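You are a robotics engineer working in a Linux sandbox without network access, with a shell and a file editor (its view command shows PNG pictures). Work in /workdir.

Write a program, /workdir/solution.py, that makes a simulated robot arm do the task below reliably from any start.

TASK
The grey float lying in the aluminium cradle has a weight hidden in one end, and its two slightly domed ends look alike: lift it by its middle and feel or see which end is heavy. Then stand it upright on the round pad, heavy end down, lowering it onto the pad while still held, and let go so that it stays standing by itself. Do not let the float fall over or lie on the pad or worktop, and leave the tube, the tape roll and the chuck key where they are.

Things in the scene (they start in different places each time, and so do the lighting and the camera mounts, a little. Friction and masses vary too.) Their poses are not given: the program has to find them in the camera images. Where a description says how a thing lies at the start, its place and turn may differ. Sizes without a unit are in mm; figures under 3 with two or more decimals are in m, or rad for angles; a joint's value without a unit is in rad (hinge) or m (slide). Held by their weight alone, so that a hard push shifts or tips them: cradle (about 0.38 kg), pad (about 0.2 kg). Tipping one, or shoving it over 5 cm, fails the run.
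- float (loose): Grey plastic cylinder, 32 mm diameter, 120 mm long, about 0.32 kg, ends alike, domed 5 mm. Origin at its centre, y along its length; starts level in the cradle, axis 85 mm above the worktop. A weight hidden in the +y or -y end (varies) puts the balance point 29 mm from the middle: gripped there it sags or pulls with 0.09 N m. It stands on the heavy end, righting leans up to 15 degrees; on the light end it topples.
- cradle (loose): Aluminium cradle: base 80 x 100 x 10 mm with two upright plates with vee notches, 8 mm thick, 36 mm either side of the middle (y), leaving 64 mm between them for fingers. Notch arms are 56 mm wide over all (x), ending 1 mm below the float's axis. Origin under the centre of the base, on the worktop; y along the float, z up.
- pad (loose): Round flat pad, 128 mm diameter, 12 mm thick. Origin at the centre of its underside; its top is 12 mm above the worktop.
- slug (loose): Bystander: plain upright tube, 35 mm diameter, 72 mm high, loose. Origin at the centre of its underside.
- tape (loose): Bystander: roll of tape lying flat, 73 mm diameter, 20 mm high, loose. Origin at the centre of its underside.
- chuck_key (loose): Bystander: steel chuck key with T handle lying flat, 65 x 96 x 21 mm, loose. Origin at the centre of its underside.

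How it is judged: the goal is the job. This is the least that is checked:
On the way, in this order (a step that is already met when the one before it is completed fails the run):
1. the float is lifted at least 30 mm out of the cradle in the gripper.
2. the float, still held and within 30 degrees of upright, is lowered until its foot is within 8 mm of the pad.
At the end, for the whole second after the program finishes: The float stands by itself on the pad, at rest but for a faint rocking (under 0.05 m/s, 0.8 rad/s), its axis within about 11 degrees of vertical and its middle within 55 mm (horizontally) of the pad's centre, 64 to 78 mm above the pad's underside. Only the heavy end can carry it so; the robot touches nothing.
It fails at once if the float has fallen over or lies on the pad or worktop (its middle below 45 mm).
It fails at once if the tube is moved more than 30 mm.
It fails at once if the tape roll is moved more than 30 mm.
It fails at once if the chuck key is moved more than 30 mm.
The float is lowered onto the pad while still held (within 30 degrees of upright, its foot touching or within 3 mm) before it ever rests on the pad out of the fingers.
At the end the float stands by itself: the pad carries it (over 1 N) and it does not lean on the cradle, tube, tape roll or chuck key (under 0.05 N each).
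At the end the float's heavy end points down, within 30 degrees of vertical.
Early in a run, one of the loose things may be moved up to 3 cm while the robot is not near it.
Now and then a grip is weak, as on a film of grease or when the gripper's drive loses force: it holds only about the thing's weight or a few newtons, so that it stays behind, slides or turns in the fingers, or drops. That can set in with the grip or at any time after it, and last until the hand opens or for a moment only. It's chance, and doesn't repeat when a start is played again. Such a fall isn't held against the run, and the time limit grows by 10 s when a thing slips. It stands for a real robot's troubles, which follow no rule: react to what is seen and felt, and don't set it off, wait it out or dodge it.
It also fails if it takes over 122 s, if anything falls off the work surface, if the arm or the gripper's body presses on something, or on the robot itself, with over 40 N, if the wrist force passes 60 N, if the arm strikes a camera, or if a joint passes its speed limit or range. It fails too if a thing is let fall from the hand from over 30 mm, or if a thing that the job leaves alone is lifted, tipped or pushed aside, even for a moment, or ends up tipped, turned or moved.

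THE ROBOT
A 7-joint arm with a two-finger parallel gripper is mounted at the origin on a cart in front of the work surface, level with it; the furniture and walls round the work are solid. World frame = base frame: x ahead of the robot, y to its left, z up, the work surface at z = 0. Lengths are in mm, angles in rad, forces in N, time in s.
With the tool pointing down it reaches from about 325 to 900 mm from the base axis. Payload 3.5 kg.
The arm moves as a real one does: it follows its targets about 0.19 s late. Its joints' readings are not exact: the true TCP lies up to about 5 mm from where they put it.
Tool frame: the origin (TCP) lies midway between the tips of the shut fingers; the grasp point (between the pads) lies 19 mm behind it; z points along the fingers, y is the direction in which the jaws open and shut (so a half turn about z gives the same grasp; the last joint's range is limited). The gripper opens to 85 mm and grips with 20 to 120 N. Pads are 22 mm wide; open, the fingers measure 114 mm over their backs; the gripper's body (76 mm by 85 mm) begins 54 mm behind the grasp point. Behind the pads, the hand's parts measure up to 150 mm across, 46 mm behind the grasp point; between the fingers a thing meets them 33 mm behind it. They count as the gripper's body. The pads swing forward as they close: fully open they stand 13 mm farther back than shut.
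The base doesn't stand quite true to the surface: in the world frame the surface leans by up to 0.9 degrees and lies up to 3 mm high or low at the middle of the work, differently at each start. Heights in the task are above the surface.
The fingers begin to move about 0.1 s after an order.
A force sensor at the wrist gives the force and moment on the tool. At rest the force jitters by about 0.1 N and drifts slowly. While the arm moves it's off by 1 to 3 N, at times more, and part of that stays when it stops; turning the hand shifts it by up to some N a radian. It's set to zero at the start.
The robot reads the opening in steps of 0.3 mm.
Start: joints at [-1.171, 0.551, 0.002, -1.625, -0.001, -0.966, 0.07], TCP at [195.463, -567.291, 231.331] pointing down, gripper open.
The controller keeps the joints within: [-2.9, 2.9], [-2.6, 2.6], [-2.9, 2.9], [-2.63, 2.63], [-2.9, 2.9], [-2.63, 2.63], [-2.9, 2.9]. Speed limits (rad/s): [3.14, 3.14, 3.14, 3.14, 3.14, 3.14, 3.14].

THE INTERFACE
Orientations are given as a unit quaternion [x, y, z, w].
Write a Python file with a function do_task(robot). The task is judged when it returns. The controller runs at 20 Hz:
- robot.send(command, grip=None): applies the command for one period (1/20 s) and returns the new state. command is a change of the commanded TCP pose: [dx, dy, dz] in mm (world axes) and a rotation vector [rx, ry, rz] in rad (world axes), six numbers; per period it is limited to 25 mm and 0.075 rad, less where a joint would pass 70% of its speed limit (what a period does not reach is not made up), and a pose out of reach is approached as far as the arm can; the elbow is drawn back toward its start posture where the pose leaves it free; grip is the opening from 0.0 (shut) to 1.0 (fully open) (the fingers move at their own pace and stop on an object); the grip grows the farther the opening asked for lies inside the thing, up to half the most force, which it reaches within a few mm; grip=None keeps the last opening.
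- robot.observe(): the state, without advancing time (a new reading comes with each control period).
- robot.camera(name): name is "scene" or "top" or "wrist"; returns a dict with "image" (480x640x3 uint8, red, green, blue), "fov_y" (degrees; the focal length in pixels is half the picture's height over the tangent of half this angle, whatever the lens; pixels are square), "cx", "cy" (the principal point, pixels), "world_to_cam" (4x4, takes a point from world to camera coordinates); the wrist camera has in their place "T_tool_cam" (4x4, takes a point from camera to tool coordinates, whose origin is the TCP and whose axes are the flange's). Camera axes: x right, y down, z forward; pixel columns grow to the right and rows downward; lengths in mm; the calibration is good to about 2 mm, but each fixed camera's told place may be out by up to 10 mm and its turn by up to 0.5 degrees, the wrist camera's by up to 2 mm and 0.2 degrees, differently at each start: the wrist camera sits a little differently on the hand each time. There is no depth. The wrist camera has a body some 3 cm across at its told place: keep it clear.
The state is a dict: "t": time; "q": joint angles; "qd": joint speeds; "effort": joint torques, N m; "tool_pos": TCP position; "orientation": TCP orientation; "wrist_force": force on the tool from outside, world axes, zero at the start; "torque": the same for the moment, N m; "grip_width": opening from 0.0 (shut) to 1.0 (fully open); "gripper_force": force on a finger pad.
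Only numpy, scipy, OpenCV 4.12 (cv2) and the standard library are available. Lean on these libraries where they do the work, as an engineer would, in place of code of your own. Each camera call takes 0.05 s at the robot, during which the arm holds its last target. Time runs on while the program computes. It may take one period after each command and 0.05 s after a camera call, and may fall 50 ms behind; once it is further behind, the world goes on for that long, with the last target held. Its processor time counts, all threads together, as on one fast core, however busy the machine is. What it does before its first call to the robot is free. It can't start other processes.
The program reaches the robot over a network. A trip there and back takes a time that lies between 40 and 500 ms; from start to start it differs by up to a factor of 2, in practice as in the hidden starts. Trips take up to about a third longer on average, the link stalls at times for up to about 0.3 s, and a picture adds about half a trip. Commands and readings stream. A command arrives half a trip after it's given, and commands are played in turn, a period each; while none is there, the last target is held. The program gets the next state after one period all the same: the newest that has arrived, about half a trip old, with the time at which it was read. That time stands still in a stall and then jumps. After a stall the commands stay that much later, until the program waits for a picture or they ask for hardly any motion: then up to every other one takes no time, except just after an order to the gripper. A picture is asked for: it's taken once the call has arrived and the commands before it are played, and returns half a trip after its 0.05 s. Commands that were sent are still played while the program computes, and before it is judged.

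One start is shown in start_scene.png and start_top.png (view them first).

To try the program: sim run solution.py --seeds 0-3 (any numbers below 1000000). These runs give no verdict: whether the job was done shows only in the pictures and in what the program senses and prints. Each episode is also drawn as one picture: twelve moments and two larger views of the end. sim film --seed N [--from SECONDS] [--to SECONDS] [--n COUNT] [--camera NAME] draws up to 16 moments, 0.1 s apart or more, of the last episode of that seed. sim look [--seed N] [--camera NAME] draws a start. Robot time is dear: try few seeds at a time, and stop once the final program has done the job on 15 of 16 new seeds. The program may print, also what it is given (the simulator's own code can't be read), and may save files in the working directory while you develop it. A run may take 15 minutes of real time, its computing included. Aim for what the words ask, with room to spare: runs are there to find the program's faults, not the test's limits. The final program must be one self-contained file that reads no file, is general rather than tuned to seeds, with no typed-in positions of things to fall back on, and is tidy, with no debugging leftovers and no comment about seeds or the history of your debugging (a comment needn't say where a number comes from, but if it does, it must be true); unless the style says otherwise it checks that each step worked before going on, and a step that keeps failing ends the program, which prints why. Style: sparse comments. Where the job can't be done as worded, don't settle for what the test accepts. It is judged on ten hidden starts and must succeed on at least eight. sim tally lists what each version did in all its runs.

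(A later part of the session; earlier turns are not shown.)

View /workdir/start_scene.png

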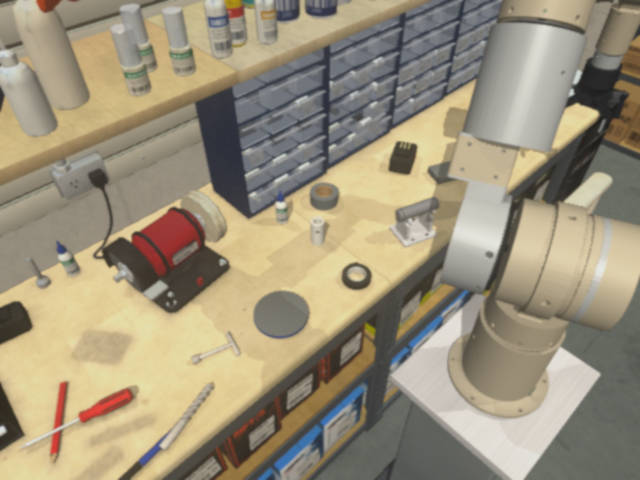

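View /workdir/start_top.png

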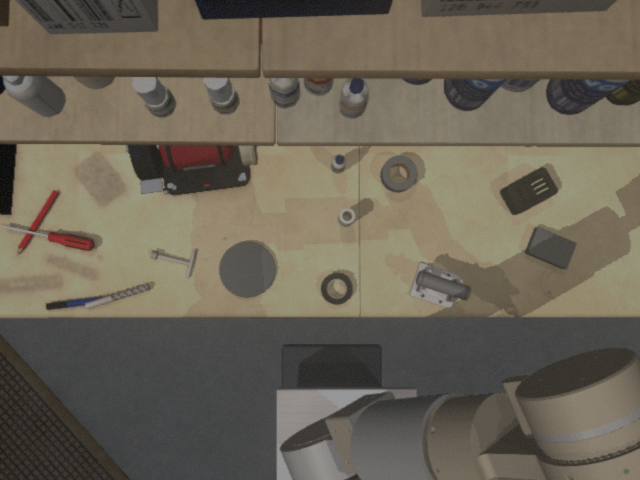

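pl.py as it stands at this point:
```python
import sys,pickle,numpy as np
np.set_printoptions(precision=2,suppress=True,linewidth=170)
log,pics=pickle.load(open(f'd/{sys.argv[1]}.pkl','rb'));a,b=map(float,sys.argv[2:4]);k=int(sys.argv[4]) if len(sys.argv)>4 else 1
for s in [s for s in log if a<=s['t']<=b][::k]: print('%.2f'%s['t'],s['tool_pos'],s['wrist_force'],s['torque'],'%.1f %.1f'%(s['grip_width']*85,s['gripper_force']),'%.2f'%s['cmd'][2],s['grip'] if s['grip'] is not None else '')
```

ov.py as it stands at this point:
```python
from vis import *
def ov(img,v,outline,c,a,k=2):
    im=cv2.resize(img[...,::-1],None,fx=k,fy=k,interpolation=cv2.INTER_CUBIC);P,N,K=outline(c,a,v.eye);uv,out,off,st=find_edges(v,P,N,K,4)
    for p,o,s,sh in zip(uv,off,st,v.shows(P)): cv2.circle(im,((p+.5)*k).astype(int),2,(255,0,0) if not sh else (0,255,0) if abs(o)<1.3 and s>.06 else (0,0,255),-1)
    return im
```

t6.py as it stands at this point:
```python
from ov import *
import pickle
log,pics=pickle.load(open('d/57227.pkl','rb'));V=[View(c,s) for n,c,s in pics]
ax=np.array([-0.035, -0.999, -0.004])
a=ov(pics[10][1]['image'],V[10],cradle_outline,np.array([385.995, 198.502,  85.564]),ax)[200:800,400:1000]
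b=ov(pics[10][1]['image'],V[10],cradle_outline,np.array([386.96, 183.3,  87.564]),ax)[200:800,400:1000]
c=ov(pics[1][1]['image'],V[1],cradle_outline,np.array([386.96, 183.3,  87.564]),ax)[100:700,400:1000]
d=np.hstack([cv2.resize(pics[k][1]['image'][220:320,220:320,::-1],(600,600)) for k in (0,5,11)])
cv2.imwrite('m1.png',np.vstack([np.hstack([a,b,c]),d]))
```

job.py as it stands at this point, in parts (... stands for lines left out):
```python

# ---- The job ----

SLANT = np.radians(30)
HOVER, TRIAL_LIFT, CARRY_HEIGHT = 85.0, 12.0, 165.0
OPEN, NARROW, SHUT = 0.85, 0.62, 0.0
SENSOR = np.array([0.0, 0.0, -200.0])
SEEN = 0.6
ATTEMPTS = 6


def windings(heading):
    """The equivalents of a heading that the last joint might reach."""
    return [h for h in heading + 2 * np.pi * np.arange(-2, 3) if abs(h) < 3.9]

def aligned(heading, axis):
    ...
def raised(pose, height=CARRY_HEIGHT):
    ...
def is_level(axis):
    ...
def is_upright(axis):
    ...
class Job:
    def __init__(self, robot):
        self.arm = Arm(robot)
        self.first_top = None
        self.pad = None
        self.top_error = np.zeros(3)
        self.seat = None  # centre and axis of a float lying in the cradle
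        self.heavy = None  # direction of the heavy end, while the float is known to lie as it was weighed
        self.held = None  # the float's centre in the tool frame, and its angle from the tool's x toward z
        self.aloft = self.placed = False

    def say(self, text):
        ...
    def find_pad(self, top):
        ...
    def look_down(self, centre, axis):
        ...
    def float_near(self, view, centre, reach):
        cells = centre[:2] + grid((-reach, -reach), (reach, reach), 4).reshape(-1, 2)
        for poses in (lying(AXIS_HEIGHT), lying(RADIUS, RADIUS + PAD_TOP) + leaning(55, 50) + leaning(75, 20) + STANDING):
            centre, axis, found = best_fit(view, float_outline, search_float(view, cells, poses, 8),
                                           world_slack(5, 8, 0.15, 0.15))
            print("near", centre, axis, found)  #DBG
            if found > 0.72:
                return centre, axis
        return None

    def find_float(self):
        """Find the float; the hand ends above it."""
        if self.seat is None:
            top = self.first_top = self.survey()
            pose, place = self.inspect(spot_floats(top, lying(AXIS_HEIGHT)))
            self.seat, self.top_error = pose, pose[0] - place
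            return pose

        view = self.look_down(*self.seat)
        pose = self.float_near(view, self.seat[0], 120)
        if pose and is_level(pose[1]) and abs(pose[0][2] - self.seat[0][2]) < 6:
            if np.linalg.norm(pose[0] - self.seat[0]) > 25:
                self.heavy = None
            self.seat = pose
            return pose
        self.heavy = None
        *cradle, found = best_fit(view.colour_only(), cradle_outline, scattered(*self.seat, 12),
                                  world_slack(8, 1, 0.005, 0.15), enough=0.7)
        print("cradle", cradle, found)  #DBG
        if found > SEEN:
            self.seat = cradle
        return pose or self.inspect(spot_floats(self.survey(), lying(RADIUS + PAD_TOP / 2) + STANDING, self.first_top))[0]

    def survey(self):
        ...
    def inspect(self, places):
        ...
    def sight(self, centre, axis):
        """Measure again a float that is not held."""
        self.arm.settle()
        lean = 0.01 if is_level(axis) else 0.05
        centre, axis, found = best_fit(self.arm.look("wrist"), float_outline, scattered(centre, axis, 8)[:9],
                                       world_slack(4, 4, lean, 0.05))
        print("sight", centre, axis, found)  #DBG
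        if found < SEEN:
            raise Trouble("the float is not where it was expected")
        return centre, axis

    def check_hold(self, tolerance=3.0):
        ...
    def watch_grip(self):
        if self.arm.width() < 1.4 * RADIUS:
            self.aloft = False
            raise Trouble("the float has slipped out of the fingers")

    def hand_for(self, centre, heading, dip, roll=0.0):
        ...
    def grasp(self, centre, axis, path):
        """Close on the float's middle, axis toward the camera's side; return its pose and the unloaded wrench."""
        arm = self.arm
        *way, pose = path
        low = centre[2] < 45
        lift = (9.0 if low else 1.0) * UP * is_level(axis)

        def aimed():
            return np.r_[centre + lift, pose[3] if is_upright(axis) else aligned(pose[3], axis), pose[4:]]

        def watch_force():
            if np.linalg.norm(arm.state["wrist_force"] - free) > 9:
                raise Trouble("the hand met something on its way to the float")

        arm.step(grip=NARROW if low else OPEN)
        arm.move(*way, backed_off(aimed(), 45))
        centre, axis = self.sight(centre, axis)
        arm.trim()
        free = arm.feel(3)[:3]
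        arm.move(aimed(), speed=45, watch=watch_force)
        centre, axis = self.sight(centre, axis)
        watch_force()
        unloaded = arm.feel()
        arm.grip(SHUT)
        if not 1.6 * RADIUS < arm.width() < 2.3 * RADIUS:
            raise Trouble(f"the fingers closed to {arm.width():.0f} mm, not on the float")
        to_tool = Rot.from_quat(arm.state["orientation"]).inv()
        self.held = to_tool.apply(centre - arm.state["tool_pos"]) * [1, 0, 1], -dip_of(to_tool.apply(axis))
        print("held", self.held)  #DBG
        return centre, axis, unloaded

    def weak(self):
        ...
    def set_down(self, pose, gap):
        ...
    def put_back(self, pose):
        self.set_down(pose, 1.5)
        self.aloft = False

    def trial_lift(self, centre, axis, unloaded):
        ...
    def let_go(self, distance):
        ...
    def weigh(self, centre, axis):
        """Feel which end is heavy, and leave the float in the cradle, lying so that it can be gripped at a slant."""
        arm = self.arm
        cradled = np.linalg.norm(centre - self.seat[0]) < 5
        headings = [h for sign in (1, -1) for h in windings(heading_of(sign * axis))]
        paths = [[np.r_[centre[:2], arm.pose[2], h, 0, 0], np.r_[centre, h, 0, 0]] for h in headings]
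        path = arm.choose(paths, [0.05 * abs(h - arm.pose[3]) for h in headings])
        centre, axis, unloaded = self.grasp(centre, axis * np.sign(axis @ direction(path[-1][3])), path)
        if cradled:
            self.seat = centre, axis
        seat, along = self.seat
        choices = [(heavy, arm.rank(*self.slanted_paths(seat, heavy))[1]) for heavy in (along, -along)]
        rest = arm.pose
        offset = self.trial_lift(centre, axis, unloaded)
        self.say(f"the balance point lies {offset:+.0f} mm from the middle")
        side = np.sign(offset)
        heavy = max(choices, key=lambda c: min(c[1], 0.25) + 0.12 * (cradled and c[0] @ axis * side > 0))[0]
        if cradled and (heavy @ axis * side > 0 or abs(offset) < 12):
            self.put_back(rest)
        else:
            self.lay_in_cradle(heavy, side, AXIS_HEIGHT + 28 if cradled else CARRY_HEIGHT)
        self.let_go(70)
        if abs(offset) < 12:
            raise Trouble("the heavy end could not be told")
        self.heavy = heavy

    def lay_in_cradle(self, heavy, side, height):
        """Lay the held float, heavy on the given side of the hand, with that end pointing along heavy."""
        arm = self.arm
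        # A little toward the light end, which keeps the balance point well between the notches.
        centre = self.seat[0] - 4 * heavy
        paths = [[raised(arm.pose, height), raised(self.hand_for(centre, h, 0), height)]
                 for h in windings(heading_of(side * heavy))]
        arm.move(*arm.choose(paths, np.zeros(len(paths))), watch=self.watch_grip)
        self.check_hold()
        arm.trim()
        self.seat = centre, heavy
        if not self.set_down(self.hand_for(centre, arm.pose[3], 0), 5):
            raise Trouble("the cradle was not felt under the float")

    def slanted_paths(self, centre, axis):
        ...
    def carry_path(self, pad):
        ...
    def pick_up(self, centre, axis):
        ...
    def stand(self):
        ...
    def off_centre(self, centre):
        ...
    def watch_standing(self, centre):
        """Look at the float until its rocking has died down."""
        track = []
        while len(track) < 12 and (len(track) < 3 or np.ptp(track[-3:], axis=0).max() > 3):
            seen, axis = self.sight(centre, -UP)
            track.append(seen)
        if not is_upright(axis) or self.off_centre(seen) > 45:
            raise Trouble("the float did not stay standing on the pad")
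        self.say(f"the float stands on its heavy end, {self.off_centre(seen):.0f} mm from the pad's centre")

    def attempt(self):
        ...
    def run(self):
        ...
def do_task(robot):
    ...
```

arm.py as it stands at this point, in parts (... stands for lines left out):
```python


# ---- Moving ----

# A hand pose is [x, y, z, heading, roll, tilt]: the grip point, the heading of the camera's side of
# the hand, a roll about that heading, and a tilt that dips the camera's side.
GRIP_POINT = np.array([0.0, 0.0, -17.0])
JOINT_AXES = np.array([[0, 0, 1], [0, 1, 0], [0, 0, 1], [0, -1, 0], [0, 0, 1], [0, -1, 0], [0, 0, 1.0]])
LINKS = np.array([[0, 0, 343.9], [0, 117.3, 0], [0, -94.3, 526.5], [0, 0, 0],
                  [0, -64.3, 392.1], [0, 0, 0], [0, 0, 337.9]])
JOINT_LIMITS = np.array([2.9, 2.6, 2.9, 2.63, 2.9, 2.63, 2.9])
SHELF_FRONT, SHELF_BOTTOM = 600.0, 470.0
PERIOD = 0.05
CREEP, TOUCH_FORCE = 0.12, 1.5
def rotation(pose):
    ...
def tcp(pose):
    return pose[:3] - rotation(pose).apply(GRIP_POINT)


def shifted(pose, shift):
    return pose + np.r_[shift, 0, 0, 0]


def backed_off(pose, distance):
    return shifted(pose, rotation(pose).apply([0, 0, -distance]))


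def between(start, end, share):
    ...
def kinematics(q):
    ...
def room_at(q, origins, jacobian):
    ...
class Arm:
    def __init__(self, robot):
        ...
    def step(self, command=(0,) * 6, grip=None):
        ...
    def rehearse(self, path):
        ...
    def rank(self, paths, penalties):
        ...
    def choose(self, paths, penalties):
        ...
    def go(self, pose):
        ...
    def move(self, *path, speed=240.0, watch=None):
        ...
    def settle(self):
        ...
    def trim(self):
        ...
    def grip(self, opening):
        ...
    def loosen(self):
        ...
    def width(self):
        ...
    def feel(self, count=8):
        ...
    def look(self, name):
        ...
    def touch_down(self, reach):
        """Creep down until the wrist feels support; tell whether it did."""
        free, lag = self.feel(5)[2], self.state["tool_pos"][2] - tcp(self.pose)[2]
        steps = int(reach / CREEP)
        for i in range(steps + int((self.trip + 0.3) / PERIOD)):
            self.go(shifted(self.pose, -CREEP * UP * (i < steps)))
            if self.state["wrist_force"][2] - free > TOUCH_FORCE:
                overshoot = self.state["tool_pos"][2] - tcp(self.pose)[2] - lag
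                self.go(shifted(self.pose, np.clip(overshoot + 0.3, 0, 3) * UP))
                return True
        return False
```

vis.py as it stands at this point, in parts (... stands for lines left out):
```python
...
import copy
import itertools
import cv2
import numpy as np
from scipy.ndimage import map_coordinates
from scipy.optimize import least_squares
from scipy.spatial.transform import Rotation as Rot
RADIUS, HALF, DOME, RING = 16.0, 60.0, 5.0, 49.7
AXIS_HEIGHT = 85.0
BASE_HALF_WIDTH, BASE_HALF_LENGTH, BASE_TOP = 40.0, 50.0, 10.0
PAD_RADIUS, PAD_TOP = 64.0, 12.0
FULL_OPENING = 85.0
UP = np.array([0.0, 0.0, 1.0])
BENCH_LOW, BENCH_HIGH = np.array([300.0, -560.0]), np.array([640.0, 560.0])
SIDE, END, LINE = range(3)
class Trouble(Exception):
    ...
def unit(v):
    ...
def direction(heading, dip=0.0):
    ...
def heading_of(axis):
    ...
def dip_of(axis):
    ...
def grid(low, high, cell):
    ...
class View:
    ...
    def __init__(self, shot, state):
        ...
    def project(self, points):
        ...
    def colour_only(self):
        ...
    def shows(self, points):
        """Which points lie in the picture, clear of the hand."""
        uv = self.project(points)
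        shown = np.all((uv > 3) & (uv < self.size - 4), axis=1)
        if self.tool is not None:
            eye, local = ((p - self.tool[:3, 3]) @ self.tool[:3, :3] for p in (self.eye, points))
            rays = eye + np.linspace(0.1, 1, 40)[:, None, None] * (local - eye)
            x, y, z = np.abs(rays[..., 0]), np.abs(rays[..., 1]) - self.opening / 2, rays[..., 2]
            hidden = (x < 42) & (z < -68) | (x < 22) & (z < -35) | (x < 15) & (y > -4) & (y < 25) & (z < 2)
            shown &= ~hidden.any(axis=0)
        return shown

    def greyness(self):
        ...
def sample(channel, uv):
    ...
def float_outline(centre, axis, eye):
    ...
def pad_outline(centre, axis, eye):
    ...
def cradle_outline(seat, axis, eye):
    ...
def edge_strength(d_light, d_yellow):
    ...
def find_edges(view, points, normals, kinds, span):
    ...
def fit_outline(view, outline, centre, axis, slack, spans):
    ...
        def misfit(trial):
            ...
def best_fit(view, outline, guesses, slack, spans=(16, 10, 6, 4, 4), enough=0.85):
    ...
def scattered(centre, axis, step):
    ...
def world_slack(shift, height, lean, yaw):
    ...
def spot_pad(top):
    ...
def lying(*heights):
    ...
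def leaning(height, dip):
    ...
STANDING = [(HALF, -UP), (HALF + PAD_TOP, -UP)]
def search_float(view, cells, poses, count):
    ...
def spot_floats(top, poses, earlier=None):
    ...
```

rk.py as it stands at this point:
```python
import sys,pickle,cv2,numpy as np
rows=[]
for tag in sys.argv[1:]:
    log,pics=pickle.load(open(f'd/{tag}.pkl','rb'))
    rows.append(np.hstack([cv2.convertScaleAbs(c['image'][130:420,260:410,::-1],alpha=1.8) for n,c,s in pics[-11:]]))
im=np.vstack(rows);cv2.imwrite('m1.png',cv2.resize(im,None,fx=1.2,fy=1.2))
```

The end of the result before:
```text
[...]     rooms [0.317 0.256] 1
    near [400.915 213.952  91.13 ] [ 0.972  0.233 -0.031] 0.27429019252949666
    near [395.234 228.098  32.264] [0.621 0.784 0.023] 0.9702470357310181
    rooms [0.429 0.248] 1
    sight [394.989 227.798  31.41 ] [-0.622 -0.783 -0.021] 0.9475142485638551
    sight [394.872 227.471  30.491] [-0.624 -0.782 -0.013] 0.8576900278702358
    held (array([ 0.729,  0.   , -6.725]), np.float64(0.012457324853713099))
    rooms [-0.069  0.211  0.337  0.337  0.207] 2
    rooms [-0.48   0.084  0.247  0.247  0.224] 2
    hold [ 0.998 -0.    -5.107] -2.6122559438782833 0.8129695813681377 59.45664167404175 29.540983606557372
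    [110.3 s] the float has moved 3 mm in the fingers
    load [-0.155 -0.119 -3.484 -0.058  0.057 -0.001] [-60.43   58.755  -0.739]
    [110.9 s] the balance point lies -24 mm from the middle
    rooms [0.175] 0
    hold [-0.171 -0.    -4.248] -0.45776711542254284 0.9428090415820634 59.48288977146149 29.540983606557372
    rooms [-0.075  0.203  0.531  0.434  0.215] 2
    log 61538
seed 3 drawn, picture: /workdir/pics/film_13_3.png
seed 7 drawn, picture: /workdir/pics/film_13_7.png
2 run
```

```bash
cd /workdir; python3 pl.py 82508 105 111.5 3; sim film --seed 3 --from 107.6 --to 112.1 --n 16 --camera top; cat > t6.py <<'E'
from ov import *
import pickle
log,pics=pickle.load(open('d/61538.pkl','rb'));V=[View(c,s) for n,c,s in pics]
a=ov(pics[9][1]['image'],V[9],float_outline,np.array([386.924,-209.013,56.321]),np.array([0.159,-0.39,-0.907]))[100:800,300:1100]
b=ov(pics[11][1]['image'],V[11],float_outline,np.array([397.154,230.261,42.192]),np.array([0.615,0.758,0.218]))[100:800,300:1100]
cv2.imwrite('m1.png',np.hstack([a,b]))
E
python3 t6.py
```

View /workdir/m1.png

View /workdir/pics/part_5_3.png

```text
105.37 [405.95 164.31  60.46] [-0.68 -0.63 -1.64] [ 0.96  0.06 -0.05] 30.1 59.7 0.00 0.30703953712632587
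105.52 [406.   164.3   60.46] [-0.66 -0.25 -1.67] [ 0.98  0.06 -0.05] 30.1 59.7 0.00 0.3192099225218634
105.67 [406.02 164.23  60.44] [-0.76 -0.05 -1.16] [ 0.95  0.08 -0.06] 30.1 59.7 0.00 0.331380307917401
105.78 [406.02 164.22  60.43] [-0.81  0.07 -1.17] [ 0.94  0.06 -0.06] 30.1 59.7 0.00 0.34355069331293847
105.96 [406.02 164.19  60.46] [-0.71  0.07 -1.29] [ 1.01  0.06 -0.05] 30.1 59.7 0.00 0.35572107870847597
106.12 [406.11 164.08  60.5 ] [-0.72 -0.08 -1.85] [ 1.06  0.04 -0.03] 30.1 59.7 0.00 0.3678914641040135
106.28 [406.2  164.06  60.53] [-0.55 -0.15 -2.39] [ 1.14  0.01 -0.01] 30.1 59.7 0.00 0.380061849499551
106.42 [406.24 164.04  60.57] [-0.27 -0.37 -2.66] [ 1.18 -0.01  0.03] 30.1 59.7 0.00 0.3922322348950885
106.48 [406.2  164.04  60.58] [-0.23 -0.3  -2.85] [ 1.18 -0.    0.02] 30.1 59.7 0.00 0.40440262029062607
106.63 [406.08 164.    60.62] [-0.5  -0.31 -2.96] [ 1.22 -0.    0.02] 30.4 50.6 0.00 0.4165730056861636
106.75 [406.03 163.98  60.64] [-0.41 -0.18 -3.05] [1.23 0.01 0.01] 30.9 26.1 0.00 0.4246865959498553
106.99 [406.27 163.44  61.57] [-0.21 -0.22  0.05] [0.71 0.01 0.03] 32.6 0.0 0.00 0.4246865959498553
107.08 [405.99 163.53  61.44] [-0.25 -0.32  0.16] [0.69 0.01 0.01] 33.2 0.1 0.00 0.4246865959498553
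107.23 [405.99 163.74  61.08] [-0.5  -0.39  0.01] [0.67 0.01 0.01] 34.3 0.0 0.00 0.4246865959498553
107.44 [406.01 163.88  60.83] [-0.69 -0.23  0.18] [0.68 0.02 0.01] 35.7 0.0 0.00 0.4246865959498553
107.53 [406.02 163.9   60.78] [-0.25 -0.2   0.19] [0.7  0.01 0.02] 36.2 0.0 0.00 
107.67 [406.02 163.94  60.72] [-0.42 -0.28  0.2 ] [0.69 0.02 0.  ] 36.2 0.0 0.00 
107.82 [406.02 163.95  60.69] [-0.51 -0.24  0.21] [ 0.68  0.01 -0.01] 36.2 0.0 0.00 
108.03 [406.01 163.96  60.68] [-0.33 -0.32  0.13] [ 0.7   0.02 -0.01] 36.2 0.0 0.00 
108.13 [406.04 163.97  60.67] [-0.46 -0.2   0.26] [ 0.7   0.03 -0.  ] 36.2 0.0 0.00 
108.33 [406.04 163.96  60.68] [-0.58 -0.22  0.24] [ 0.68  0.01 -0.  ] 51.8 0.0 0.00 
108.49 [406.04 163.97  60.67] [-0.4  -0.19  0.24] [0.69 0.01 0.01] 72.2 0.0 0.00 
108.64 [406.04 163.97  60.68] [-0.42 -0.26  0.28] [0.67 0.01 0.  ] 72.2 0.0 0.00 
108.81 [406.04 163.98  60.67] [-0.47 -0.24  0.09] [0.69 0.   0.01] 72.2 0.0 0.31 
108.90 [406.03 163.97  60.67] [-0.56 -0.35  0.21] [ 0.68  0.02 -0.  ] 72.2 0.0 1.31 
109.08 [406.03 163.96  60.67] [-0.31 -0.32  0.17] [0.69 0.   0.  ] 72.2 0.0 2.12 
109.28 [406.04 163.97  60.67] [-0.48 -0.2   0.17] [0.7  0.01 0.01] 72.2 0.0 2.24 
109.42 [406.06 164.13  60.64] [-0.62 -0.52  0.14] [ 0.68  0.01 -0.  ] 72.2 0.0 2.24 
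109.58 [406.11 165.41  61.62] [-0.62 -0.43  0.01] [0.68 0.01 0.02] 72.2 0.0 2.24 
109.62 [406.19 166.29  62.55] [-0.32 -0.31  0.36] [ 0.68  0.01 -0.  ] 72.2 0.0 1.94 
109.77 [406.23 174.1   66.93] [-0.55 -0.63 -0.17] [0.68 0.02 0.  ] 72.2 0.0 0.93 
109.99 [406.19 190.59  76.25] [ 0.05 -0.38  0.13] [ 0.68  0.01 -0.01] 72.2 0.0 0.12 
110.14 [406.11 201.91  82.84] [-0.28 -0.91 -0.12] [0.68 0.   0.01] 72.2 0.0 0.00 
110.33 [406.08 215.72  90.88] [-0.28 -0.87 -0.49] [0.68 0.   0.  ] 72.2 0.0 0.00 
110.46 [406.12 224.51  95.9 ] [-0.11  0.07  0.19] [0.71 0.02 0.  ] 72.2 0.0 0.00 
110.58 [406.08 229.73  98.96] [-0.51 -0.23  0.57] [0.68 0.01 0.01] 72.2 0.0 0.00 
110.73 [405.97 231.85 100.43] [-0.3  -0.32  0.18] [0.69 0.01 0.02] 72.2 0.0 0.00 
picture: /workdir/pics/part_5_3.png
```

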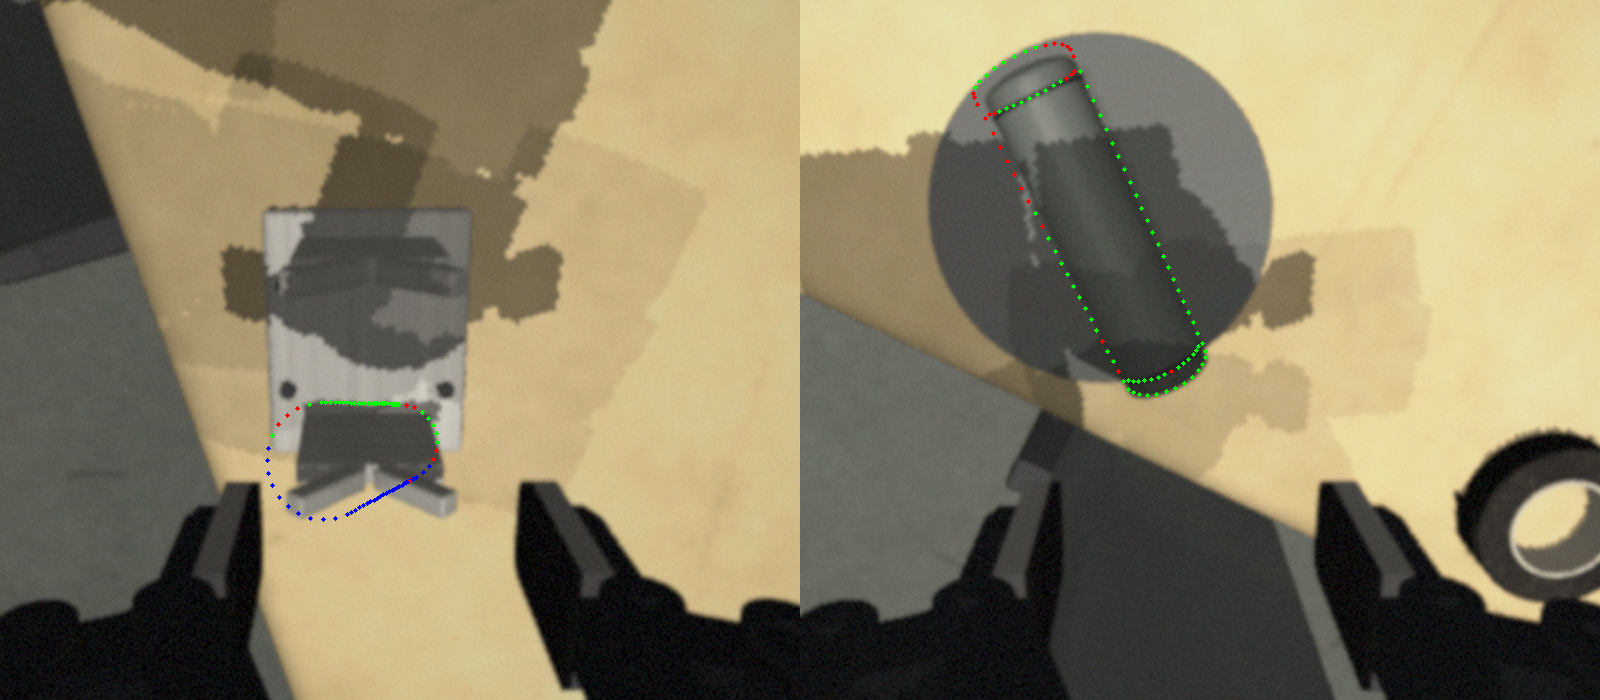

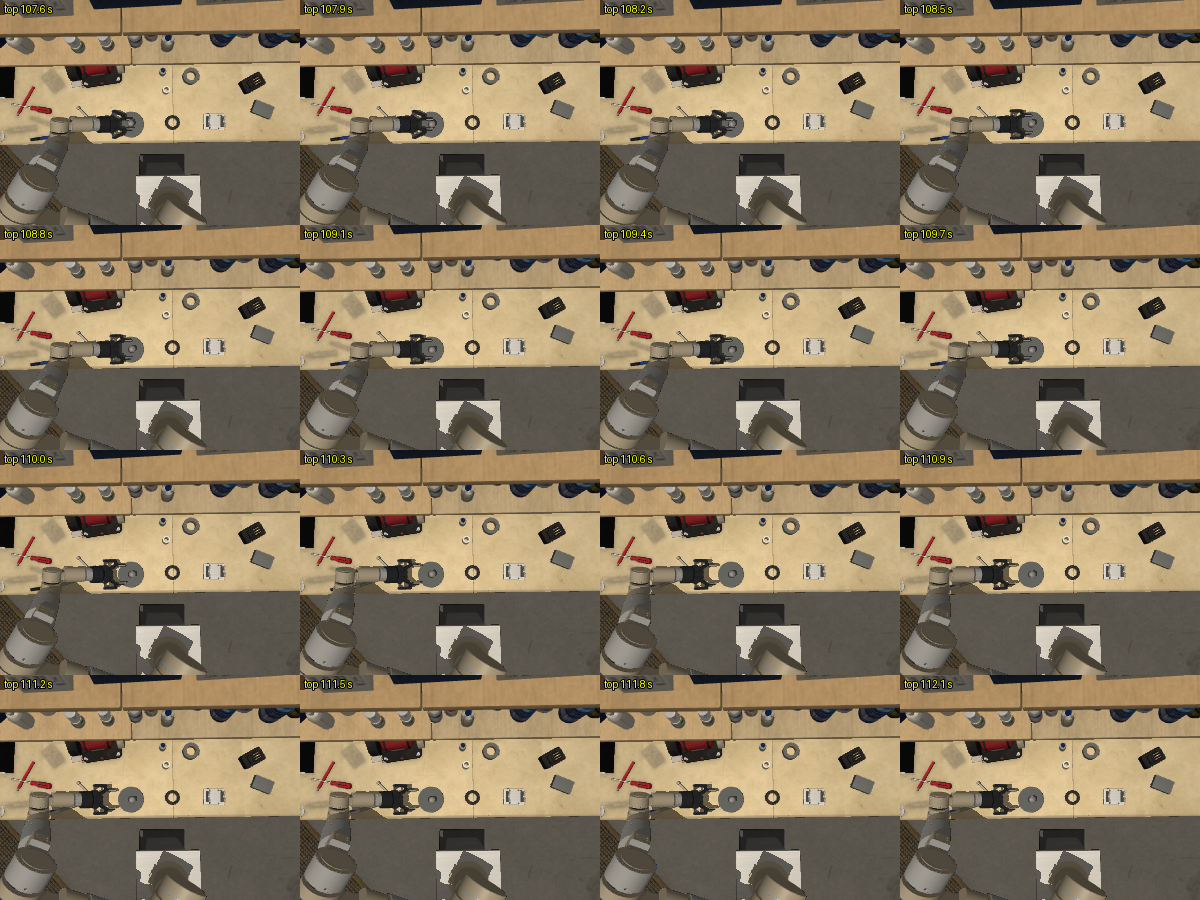

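```bash
cd /workdir; sim film --seed 3 --from 106.5 --to 109.5 --n 16 --camera wrist; python3 - <<'E'
import cv2,numpy as np
im=cv2.imread('pics/part_6_3.png');T=[im[r*225:(r+1)*225,c*300:(c+1)*300] for r in range(4) for c in range(4)]
cv2.imwrite('m1.png',np.vstack([np.hstack([cv2.resize(cv2.convertScaleAbs(t[70:225,122:202],alpha=2),None,fx=3,fy=3,interpolation=cv2.INTER_CUBIC) for t in T[k:k+8]]) for k in (0,8)]))
E
```

View /workdir/m1.png

```text
picture: /workdir/pics/part_6_3.png
```

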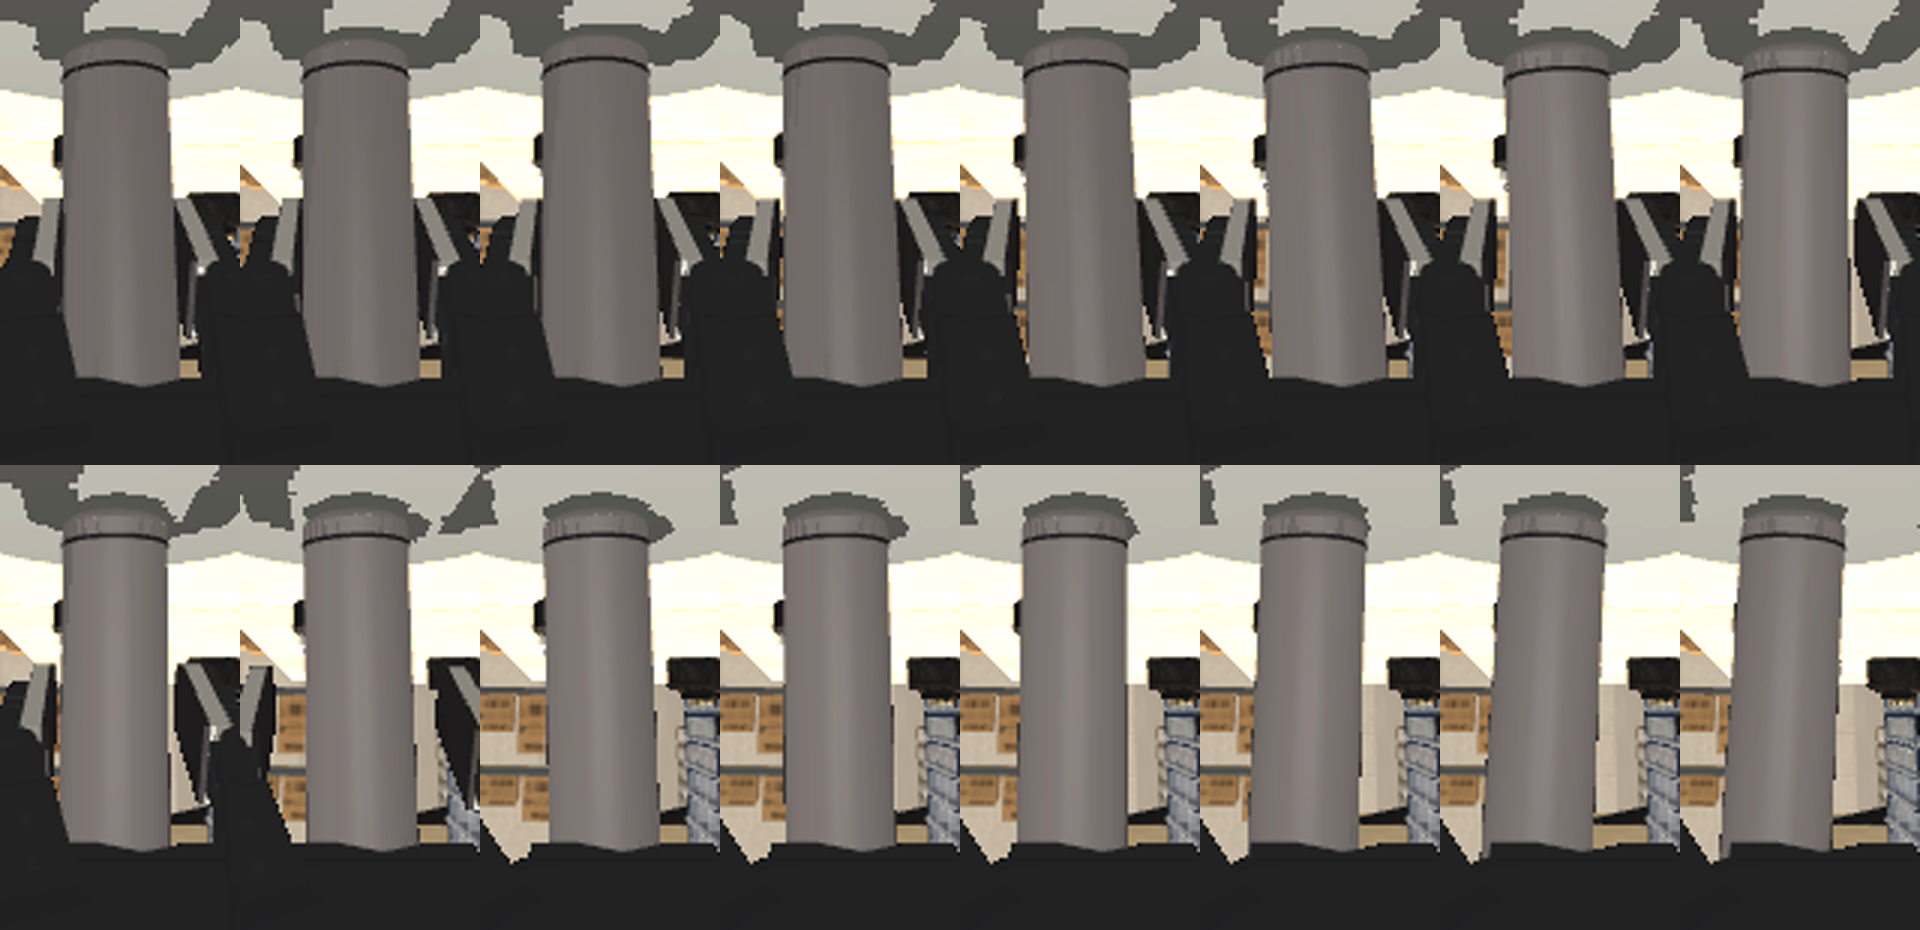

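```bash
cd /workdir; python3 - <<'E'
s=open('job.py').read()
a=s.index("        for poses in (lying(AXIS_HEIGHT), lying");b=s.index("    def find_float")
s=s[:a]+'''        best, best_found = None, 0.7
        for poses, lean in ((lying(AXIS_HEIGHT), 0.02), (lying(RADIUS, RADIUS + PAD_TOP), 0.01),
                            (STANDING + leaning(55, 50) + leaning(75, 20), 0.15)):
            centre, axis, found = best_fit(view, float_outline, search_float(view, cells, poses, 6),
                                           world_slack(5, 6, lean, 0.15))
            print("near", centre, axis, found)  #DBG
            if found > best_found and view.shows(float_outline(centre, axis, view.eye)[0]).mean() > 0.7:
                best, best_found = (centre, axis), found
            if best_found > 0.85:
                break
        return best

'''+s[b:]
s=s.replace('''        view = self.look_down(*self.seat)
''','''        if self.left_at is not None and np.linalg.norm(self.left_at - self.seat[0]) > 100:
            pose = self.float_near(self.look_down(self.left_at, self.left_at), self.left_at, 56)
            if pose:
                return pose

        view = self.look_down(*self.seat)
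''')
s=s.replace('''        return pose or self.inspect(spot_floats(self.survey(), lying(RADIUS + PAD_TOP / 2) + STANDING, self.first_top))[0]
''','''        if pose:
            return pose

        fallen = lying(RADIUS + PAD_TOP / 2) + STANDING
        places = spot_floats(self.arm.look("top"), fallen, self.first_top)
        if not places or places[0][2] < CLEAR_MATCH:
            places = spot_floats(self.survey(), fallen, self.first_top)
        return self.inspect(places)[0]
''')
s=s.replace("SEEN = 0.6\n","SEEN, CLEAR_MATCH = 0.6, 3.5\n")
s=s.replace("        self.aloft = self.placed = False\n","        self.left_at = None  # where the float was last seen resting, unless it has been dropped since\n        self.aloft = self.placed = False\n")
s=s.replace('''            self.aloft = False
            raise Trouble("the float has slipped''','''            self.aloft, self.left_at = False, None
            raise Trouble("the float has slipped''')
s=s.replace('''            raise Trouble("the float is not where it was expected")
''','''            raise Trouble("the float is not where it was expected")
        self.left_at = centre
''')
s=s.replace('''        low = centre[2] < 45
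        lift = (9.0 if low else 1.0) * UP * is_level(axis)

        def aimed():
            return np.r_[centre + lift, ''','''        low = centre[2] < 45

        def aimed():
            return np.r_[centre + 9 * low * UP, ''')
s=s.replace("        self.seat = centre, heavy\n","        self.seat, self.left_at = (centre, heavy), centre\n")
s=s.replace('''{self.off_centre(seen):.0f} mm from the pad's centre")''','''{self.off_centre(seen):.0f} mm from the pad's centre, "
                 f"leaning about {90 - np.degrees(dip_of(axis)):.0f} degrees")''')
open('job.py','w').write(s)
s=open('arm.py').read()
s=s.replace("[0.0, 0.0, -17.0]","[0.0, 0.0, -16.0]").replace("overshoot + 0.3","overshoot + 0.1")
open('arm.py','w').write(s)
E
cat vis.py arm.py job.py hook.py | sed 's/+ 0.12 \* (cradled/- 0.5 * (cradled/' > inj.py; sim run inj.py --seeds 9,10
```

```text
seed 9: ran (30.77 s, 4.25 s of it while the program computed)
  peaks (forces smoothed over 0.04 s; joint_speed as a share of its limit): {'wrist_N': 1.0, 'joint_speed': 0.18}
  printed:
    candidate [ 410.266 -158.104   85.224] [-0.227  0.974 -0.   ] 3.557014354281647
    rooms [0.442 0.542] 1
    near [ 400.161 -165.264   85.82 ] [-0.214  0.977 -0.005] 0.954863710632231
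    near [ 397.586 -164.899   72.063] [-0.257  0.966 -0.015] 0.3939192985791677
    near [ 400.128 -165.255   85.476] [ 0.214 -0.977  0.007] 0.954863710632231
    candidate [ 386.923 -151.497   84.826] [-0.233  0.972  0.001] 3.256069525354232
    candidate [ 612.342 -383.025   84.524] [-0.479  0.878  0.006] 2.8836753767012953
    rooms [-0.583 -0.583] 0
    candidate [ 406.886 -141.801   84.864] [-0.639  0.769  0.001] 2.803817138120113
    candidate [ 603.224 -393.692   84.823] [-0.079  0.997  0.005] 2.7862582007215115
    rooms [-0.583 -0.583] 0
    candidate [ 600.52  -392.713   84.908] [-0.834  0.551  0.005] 2.771165176460051
    rooms [-0.583 -0.583 -0.583] 0
    candidate [623.996 340.62   84.943] [-0.403  0.915 -0.   ] 2.7508047882071995
    rooms [-0.583 -0.583] 0
    candidate [ 586.747 -405.018   84.794] [-0.457  0.889  0.005] 2.7312588777234943
    rooms [-0.583 -0.583] 0
    candidate [611.067 399.165  84.752] [ 0.016  1.    -0.003] 2.7116528468725356
    rooms [-0.583 -0.583] 0
    candidate [631.379 321.92   85.027] [-0.433  0.902 -0.   ] 2.7104440010076094
    rooms [-0.583 -0.583] 0
    candidate [632.057 374.348  84.945] [ 0.346  0.938 -0.001] 2.636717132862968
    rooms [-0.583 -0.583] 0
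    candidate [ 405.621 -150.429   84.842] [0.387 0.922 0.002] 2.630278843875239
    candidate [633.846 308.486  85.133] [0.191 0.982 0.001] 2.5607766393922122
    rooms [-0.583 -0.583] 0
    candidate [630.183 279.663  84.937] [ 0.126  0.992 -0.   ] 2.5257797747517774
    rooms [-0.583 -0.583] 0
    candidate [636.789 356.963  85.134] [0.048 0.999 0.   ] 2.5129476346776016
    rooms [-0.583 -0.583] 0
    candidate [634.43  429.576  84.988] [ 0.663  0.748 -0.002] 2.369049243651121
    rooms [-0.583 -0.583] 0
    [  5.4 s] the float is not in sight within reach
    candidate [ 410.302 -158.158   85.142] [-0.227  0.974 -0.   ] 3.548228820578415
    rooms [0.442 0.545] 1
    near [ 400.118 -165.264   85.995] [-0.214  0.977 -0.003] 0.9860132971832694
    near [ 376.417 -163.031   15.938] [-0.211  0.977 -0.003] 0.43806854255471483
    near [ 400.089 -165.254   85.711] [ 0.214 -0.977  0.004] 1.0
    candidate [ 387.023 -151.461   84.815] [-0.234  0.972  0.001] 3.2711182274045227
    candidate [641.783 279.095  85.212] [0.042 0.999 0.001] 2.90857682817482
    rooms [-0.583 -0.583] 0
    candidate [ 595.991 -398.136   85.024] [-0.81   0.587  0.003] 2.886530536899243
    rooms [-0.583 -0.583 -0.583] 0
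    candidate [ 586.577 -404.659   84.752] [-0.46   0.888  0.005] 2.871509878506358
    rooms [-0.583 -0.583] 0
    candidate [ 406.544 -141.721   84.878] [-0.633  0.774  0.001] 2.7923587188714443
    candidate [ 614.665 -387.313   84.684] [-0.497  0.868  0.005] 2.767690464873378
    rooms [-0.583 -0.583] 0
    candidate [ 603.307 -394.136   84.733] [-0.098  0.995  0.004] 2.7460588492623788
    rooms [-0.583 -0.583] 0
    candidate [630.875 378.877  85.043] [ 0.429  0.903 -0.   ] 2.714567095950746
    rooms [-0.583 -0.583] 0
    candidate [626.366 347.129  84.956] [ 0.188  0.982 -0.001] 2.7126901786590727
    rooms [-0.583 -0.583] 0
    candidate [633.42  322.831  85.037] [-0.53   0.848 -0.   ] 2.7021461427232056
    rooms [-0.583 -0.583] 0
    candidate [624.464 341.377  84.964] [-0.418  0.908 -0.   ] 2.7015224051223656
    rooms [-0.583 -0.583] 0
    candidate [611.222 397.403  84.912] [-0.001  1.    -0.001] 2.691717680219364
    rooms [-0.583 -0.583] 0
    candidate [ 405.633 -150.592   84.834] [0.39  0.921 0.002] 2.6773514743631983
    candidate [631.957 307.042  85.071] [0.166 0.986 0.   ] 2.6625621403963167
    rooms [-0.583 -0.583] 0
    candidate [ 595.355 -393.626   84.993] [-0.102  0.995  0.005] 2.5485643562015894
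    rooms [-0.583 -0.583] 0
    [ 16.1 s] the float is not in sight within reach
    candidate [ 410.297 -158.153   85.167] [-0.227  0.974 -0.   ] 3.5485287511509247
    rooms [0.443 0.545] 1
    near [ 400.103 -165.289   85.965] [-0.215  0.977 -0.004] 0.9860132971832694
    near [ 376.994 -163.2     18.925] [-0.212  0.977 -0.003] 0.4110281004735345
    near [ 400.07  -165.281   85.656] [ 0.215 -0.977  0.004] 0.9860132971832694
    candidate [ 386.919 -151.381   84.826] [-0.23   0.973  0.002] 3.2869448917018538
    candidate [610.768 396.581  84.948] [0.009 1.    0.   ] 2.832504809633694
    rooms [-0.583 -0.583] 0
    candidate [ 406.997 -142.752   84.832] [-0.631  0.775  0.001] 2.8186467683413805
    candidate [ 586.664 -404.706   84.794] [-0.461  0.888  0.005] 2.805881532484892
    rooms [-0.583 -0.583] 0
    candidate [638.794 326.115  84.989] [-0.609  0.793  0.   ] 2.799174256999021
    rooms [-0.583 -0.583] 0
    candidate [637.097 278.845  85.202] [-0.051  0.999  0.001] 2.7845225162003118
    rooms [-0.583 -0.583] 0
    candidate [ 601.025 -392.076   84.689] [-0.788  0.615  0.006] 2.7744453173489863
    rooms [-0.583 -0.583 -0.583] 0
    candidate [632.253 301.065  84.879] [ 0.204  0.979 -0.002] 2.756331578425629
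    rooms [-0.583 -0.583] 0
    candidate [633.753 347.47   84.92 ] [-0.011  1.    -0.001] 2.7378314671226036
    rooms [-0.583 -0.583] 0
    candidate [ 610.053 -391.786   84.966] [-0.333  0.943  0.005] 2.6930857144086593
    rooms [-0.583 -0.583] 0
    candidate [ 404.614 -151.066   84.857] [0.394 0.919 0.002] 2.6423712384301603
    candidate [641.853 396.81   84.927] [ 0.738  0.675 -0.001] 2.590900039763196
    rooms [-0.583 -0.583 -0.583] 0
    candidate [630.437 330.012  85.037] [0.219 0.976 0.   ] 2.547854919519845
    rooms [-0.583 -0.583] 0
    candidate [629.402 374.378  84.987] [ 0.349  0.937 -0.002] 2.5465748917657316
    rooms [-0.583 -0.583] 0
    candidate [625.189 346.266  84.783] [-0.477  0.879 -0.001] 2.519941936547726
    rooms [-0.583 -0.583] 0
    [ 26.9 s] the float is not in sight within reach
    [ 28.9 s] giving up after 3 attempts: the float is not in sight within reach
    log 94898
seed 10: ran (37.03 s, 3.22 s of it while the program computed)
  peaks (forces smoothed over 0.04 s; joint_speed as a share of its limit): {'wrist_N': 1.56, 'joint_speed': 0.28}
  printed:
    candidate [442.02  165.066  85.297] [0.409 0.912 0.001] 4.0
    rooms [0.322 0.414] 1
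    near [445.317 158.877  82.919] [0.416 0.909 0.   ] 1.0
    near [445.303 159.009  80.947] [ 0.416  0.909 -0.005] 1.0
    near [445.303 158.965  81.857] [-0.416 -0.909  0.001] 1.0
    candidate [ 592.158 -391.42    84.843] [-0.111  0.994  0.006] 2.7458182370761217
    rooms [-0.583 -0.583] 0
    candidate [ 572.156 -394.417   84.839] [-0.47   0.882  0.005] 2.7166562202911693
    rooms [-0.555 -0.583] 0
    candidate [ 592.765 -386.609   84.702] [-0.791  0.611  0.005] 2.6542351752186963
    rooms [-0.583 -0.583 -0.583] 0
    candidate [635.885 408.874  84.977] [0.815 0.58  0.   ] 2.603576333240175
    rooms [-0.583 -0.583 -0.583] 0
    candidate [641.424 445.05   84.85 ] [ 0.845  0.534 -0.003] 2.5537481087678295
    rooms [-0.583 -0.583 -0.583] 0
    candidate [445.093 172.011  84.815] [ 0.41   0.912 -0.001] 2.5325936592620852
    candidate [614.636 340.059  84.973] [-0.404  0.915 -0.001] 2.531611785230465
    rooms [-0.583 -0.583] 0
    candidate [622.741 287.208  85.061] [0.145 0.989 0.   ] 2.519736198352955
    rooms [-0.583 -0.583] 0
    candidate [ 611.666 -383.132   84.835] [-0.629  0.777  0.002] 2.5036849487012853
    rooms [-0.583 -0.583] 0
    candidate [626.058 407.827  84.879] [ 0.135  0.991 -0.002] 2.4214395397736777
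    rooms [-0.583 -0.583] 0
    candidate [620.154 376.888  84.934] [ 0.334  0.943 -0.   ] 2.4166208190693705
    rooms [-0.583 -0.583] 0
    candidate [441.352 164.299  84.922] [ 0.805  0.593 -0.   ] 2.2991210744006327
    candidate [616.13  366.262  85.112] [0.356 0.935 0.   ] 2.2823808641732475
    rooms [-0.583 -0.583] 0
    candidate [ 563.903 -363.824   84.954] [-0.868  0.497  0.   ] 2.2332596277760453
    rooms [-0.583 -0.47  -0.5  ] 1
    candidate [436.822 153.414  85.126] [0.408 0.913 0.   ] 2.1203343868255615
    [  7.1 s] the float is not in sight within reach
    candidate [442.047 165.145  85.304] [0.409 0.912 0.001] 4.0
    rooms [0.321 0.413] 1
    near [445.317 158.876  82.868] [ 0.417  0.909 -0.002] 1.0
    near [445.306 158.965  81.406] [ 0.416  0.909 -0.005] 1.0
    near [445.322 158.893  82.598] [-0.417 -0.909  0.002] 1.0
    candidate [ 601.217 -378.896   84.781] [-0.486  0.874  0.004] 2.7461787285209587
    rooms [-0.583 -0.583] 0
    candidate [ 584.489 -390.491   84.837] [-0.092  0.996  0.006] 2.7114584209920154
    rooms [-0.583 -0.583] 0
    candidate [641.414 445.064  84.856] [ 0.851  0.525 -0.003] 2.6908256764190828
    rooms [-0.583 -0.583 -0.583] 0
    candidate [614.451 340.032  85.002] [-0.398  0.917 -0.001] 2.5540631978212534
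    rooms [-0.583 -0.583] 0
    candidate [444.498 170.798  84.879] [ 0.41   0.912 -0.001] 2.5373108588520945
    candidate [ 576.699 -402.794   84.764] [-0.469  0.883  0.004] 2.4944680557244716
    rooms [-0.583 -0.583] 0
    candidate [636.545 410.104  84.927] [ 0.816  0.578 -0.001] 2.420164255069874
    rooms [-0.583 -0.583 -0.583] 0
    candidate [ 597.905 -383.69    84.851] [-0.244  0.97   0.003] 2.3940977656922953
    rooms [-0.583 -0.583] 0
    candidate [623.095 303.828  85.117] [ 0.141  0.99  -0.   ] 2.3939572678160363
    rooms [-0.583 -0.583] 0
    candidate [434.729 156.965  84.81 ] [ 0.794  0.608 -0.   ] 2.3716839007691295
    candidate [ 576.899 -383.503   84.986] [-0.873  0.488  0.   ] 2.3476734161376953
    rooms [-0.583 -0.583 -0.583] 0
    candidate [626.766 278.445  85.073] [ 0.104  0.995 -0.   ] 2.3315486659999487
    rooms [-0.583 -0.583] 0
    candidate [633.067 422.055  84.979] [ 0.079  0.997 -0.001] 2.3237679359083976
    rooms [-0.583 -0.583] 0
    candidate [614.885 423.193  84.843] [ 0.603  0.798 -0.002] 2.2331499426219708
    rooms [-0.583 -0.583] 0
    candidate [436.844 153.519  85.126] [0.408 0.913 0.   ] 2.111677646636963
    [ 20.4 s] the float is not in sight within reach
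    candidate [442.028 165.07   85.292] [0.409 0.913 0.001] 4.0
    rooms [0.321 0.413] 1
    near [445.261 158.847  82.815] [ 0.416  0.909 -0.001] 1.0
    near [445.254 158.942  81.337] [ 0.416  0.909 -0.005] 1.0
    near [445.265 158.871  82.559] [-0.416 -0.909  0.001] 1.0
    candidate [ 602.556 -380.37    84.708] [-0.467  0.884  0.006] 2.9780652147458593
    rooms [-0.583 -0.583] 0
    candidate [ 591.572 -387.944   84.654] [-0.789  0.615  0.006] 2.8818912726254755
    rooms [-0.583 -0.583 -0.583] 0
    candidate [ 585.25  -390.448   84.82 ] [-0.103  0.995  0.007] 2.7942862357169194
    rooms [-0.583 -0.583] 0
    candidate [635.958 408.637  85.026] [0.805 0.593 0.   ] 2.574902123467594
    rooms [-0.583 -0.583 -0.583] 0
    candidate [622.209 287.344  85.101] [0.141 0.99  0.001] 2.527519286831039
    rooms [-0.583 -0.583] 0
    candidate [ 576.456 -402.712   84.693] [-0.473  0.881  0.004] 2.505864976749654
    rooms [-0.583 -0.583] 0
    candidate [613.62  342.293  84.929] [-0.406  0.914 -0.001] 2.487912363368668
    rooms [-0.583 -0.583] 0
    candidate [636.174 452.613  84.814] [ 0.933  0.36  -0.004] 2.4796434403369263
    rooms [-0.583 -0.585 -0.583] 0
    candidate [444.573 170.891  84.851] [ 0.41   0.912 -0.001] 2.4601447238922165
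    candidate [630.644 412.43   84.954] [ 0.066  0.998 -0.001] 2.4554468650311017
    rooms [-0.583 -0.583] 0
    candidate [433.394 158.25   84.805] [ 0.86  0.51 -0.  ] 2.3729083290095923
    candidate [620.836 376.957  84.922] [ 0.322  0.947 -0.001] 2.3700446551624914
    rooms [-0.583 -0.583] 0
    candidate [436.227 152.116  85.107] [0.409 0.913 0.   ] 2.3658462512235836
    candidate [ 569.697 -375.275   84.955] [-0.875  0.483  0.   ] 2.2899613423193887
    rooms [-0.583 -0.522 -0.551] 1
    candidate [618.935 426.861  84.968] [ 0.633  0.774 -0.001] 2.2722494644965128
    rooms [-0.583 -0.583] 0
    [ 33.6 s] the float is not in sight within reach
    [ 35.2 s] giving up after 3 attempts: the float is not in sight within reach
    log 75079
seed 9 drawn, picture: /workdir/pics/film_15_9.png
seed 10 drawn, picture: /workdir/pics/film_15_10.png
2 run
```

```bash
cd /workdir; python3 - <<'E'
s=open('vis.py').read()
a=s.index("            x, y, z = np.abs(rays");b=s.index("        return shown")
s=s[:a]+'''            x, y, z = np.abs(rays[..., 0]), np.abs(rays[..., 1]), rays[..., 2]
            gap = self.opening / 2 - 4
            body = (x < 42) & (z < -68) & (y < 75)
            links = (x < 22) & (z < -35) & (y > np.interp(z, [-68, -35], [6, gap])) & (y < 75)
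            pads = (x < 15) & (z < 2) & (y > gap) & (y < gap + 29)
            shown &= ~(body | links | pads).any(axis=0)
'''+s[b:]
open('vis.py','w').write(s)
s=open('job.py').read()
s=s.replace("view.eye)[0]).mean() > 0.7","view.eye)[0]).mean() > 0.6")
open('job.py','w').write(s)
E
cat > t9.py <<'E'
src=open('vis.py').read()+open('arm.py').read()+open('job.py').read()
exec(src.replace('print("near", centre, axis, found)','print("   near", centre, axis, round(found,2), centre is not None and view.shows(float_outline(centre, axis, view.eye)[0]).mean().round(2))'))
import pickle
np.set_printoptions(precision=2,suppress=True,linewidth=170)
for tag,k,c,r in (('94898',1,[410,-158],56),('75079',1,[442,165],56),('88049',1,[400,-280],56),('80946',1,[380,240],56),('61538',9,[395,-184],120),('61538',11,[371,190],56),('57227',12,[430,-104],56),('57227',10,[386,183],120),('82508',9,[407,-234],120),('82508',11,[496,-142],56)):
    log,pics=pickle.load(open(f'd/{tag}.pkl','rb'));print(tag,k,Job.float_near(None,View(*pics[k][1:]),np.r_[c,0.],r))
for tag in ('88049','80946','82508'):
    log,pics=pickle.load(open(f'd/{tag}.pkl','rb'))
    for n,c,s in pics:
        if n=='wrist' and .3<s['grip_width']<.4:
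            v=View(c,s);F,o=v.tool[:3,:3],v.tool[:3,3];b=0 if s['t']<20 else .53
            c_,a,f=fit_outline(v,float_outline,o+F@GRIP_POINT,F@direction(0,-b),np.kron(np.eye(2),F)@np.diag([4,2,3,.002,.1,.01]),(16,10,6,4,4));print(tag,round(s['t']),(c_-o)@F,round(-np.degrees(dip_of(a@F)),1),round(f,2))
E
python3 t9.py
```

```text
   near [ 400.16 -165.26   85.82] [-0.21  0.98 -0.01] 0.95 0.61
94898 1 (array([ 400.16, -165.26,   85.82]), array([-0.21,  0.98, -0.01]))
   near [445.32 158.88  82.92] [0.42 0.91 0.  ] 1.0 0.62
75079 1 (array([445.32, 158.88,  82.92]), array([0.42, 0.91, 0.  ]))
   near [ 406.43 -282.52   76.46] [0.26 0.96 0.02] 0.96 0.62
88049 1 (array([ 406.43, -282.52,   76.46]), array([0.26, 0.96, 0.02]))
   near [383.5  241.69  81.92] [-0.27  0.96 -0.  ] 1.0 0.59
   near [383.39 241.87  79.85] [-0.27  0.96 -0.01] 1.0 0.59
   near [383.48 241.72  81.62] [ 0.27 -0.96  0.  ] 1.0 0.59
80946 1 None
   near [ 324.65 -168.47   84.96] [ 0.    1.   -0.01] 0.4 0.56
   near [ 351.49 -237.08   21.89] [0.98 0.22 0.  ] 0.33 0.38
   near [ 386.71 -209.73   54.25] [ 0.16 -0.39 -0.91] 0.72 0.53
61538 9 None
   near [330.07 164.44  82.4 ] [ 0.01  1.   -0.  ] 0.59 0.19
   near [395.45 229.49  29.97] [0.62 0.78 0.02] 0.95 1.0
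61538 11 (array([395.45, 229.49,  29.97]), array([0.62, 0.78, 0.02]))
   near [ 405.38 -127.18   82.32] [0.82 0.58 0.  ] 0.27 0.49
   near [ 367.66 -116.77   22.87] [-0.93  0.36  0.  ] 0.34 0.46
   near [ 429.26 -107.66   62.88] [-0.04  0.13 -0.99] 1.0 0.84
57227 12 (array([ 429.26, -107.66,   62.88]), array([-0.04,  0.13, -0.99]))
   near [320.05 207.09  81.65] [0.01 1.   0.  ] 0.24 0.5
   near [403.19 193.83  33.99] [-0.05  1.   -0.01] 0.3 0.68
   near [383.1  220.47  53.98] [-0.38  0.35 -0.86] 0.65 0.5
57227 10 None
   near [ 326.64 -225.99   78.49] [0.01 1.   0.01] 0.4 0.56
   near [ 495.21 -141.15   20.38] [-0.62  0.78 -0.  ] 0.41 0.13
   near [ 403.21 -249.11   50.77] [-0.43 -0.37 -0.82] 0.14 0.91
82508 9 None
   near [ 498.44 -137.06   30.43] [-0.62  0.78  0.01] 0.57 0.69
   near [ 496.26 -137.07   12.06] [-0.62  0.78 -0.  ] 0.95 0.86
82508 11 (array([ 496.26, -137.07,   12.06]), array([-0.62,  0.78, -0.  ]))
88049 14 [  0.27   0.06 -14.48] 4.1 0.98
88049 30 [ -0.34   0.17 -14.23] 32.7 0.97
88049 38 [ -0.51   0.31 -11.7 ] 33.2 0.97
88049 45 [ -0.77   0.35 -12.04] 29.8 1.0
80946 16 [  0.22  -1.   -16.51] -0.9 1.0
80946 36 [ -2.38  -1.13 -10.46] 38.1 1.0
80946 55 [ -0.45  -0.99 -15.87] 30.5 1.0
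80946 63 [ -0.44  -0.86 -14.39] 30.7 1.0
80946 69 [ -0.55  -0.76 -14.37] 29.9 0.96
82508 16 [ -0.06  -0.25 -16.45] 0.3 0.89
82508 33 [  0.07  -0.38 -15.64] 31.0 0.97
82508 66 [ 0.17 -0.2  -8.32] -0.2 1.0
82508 70 [ 0.29 -0.32 -8.26] -0.4 0.95
82508 90 [  0.01  -0.38 -15.28] 31.0 0.94
82508 98 [ -0.18  -0.21 -12.91] 31.0 0.94
82508 105 [ -0.1   -0.48 -14.18] 29.9 0.83
```

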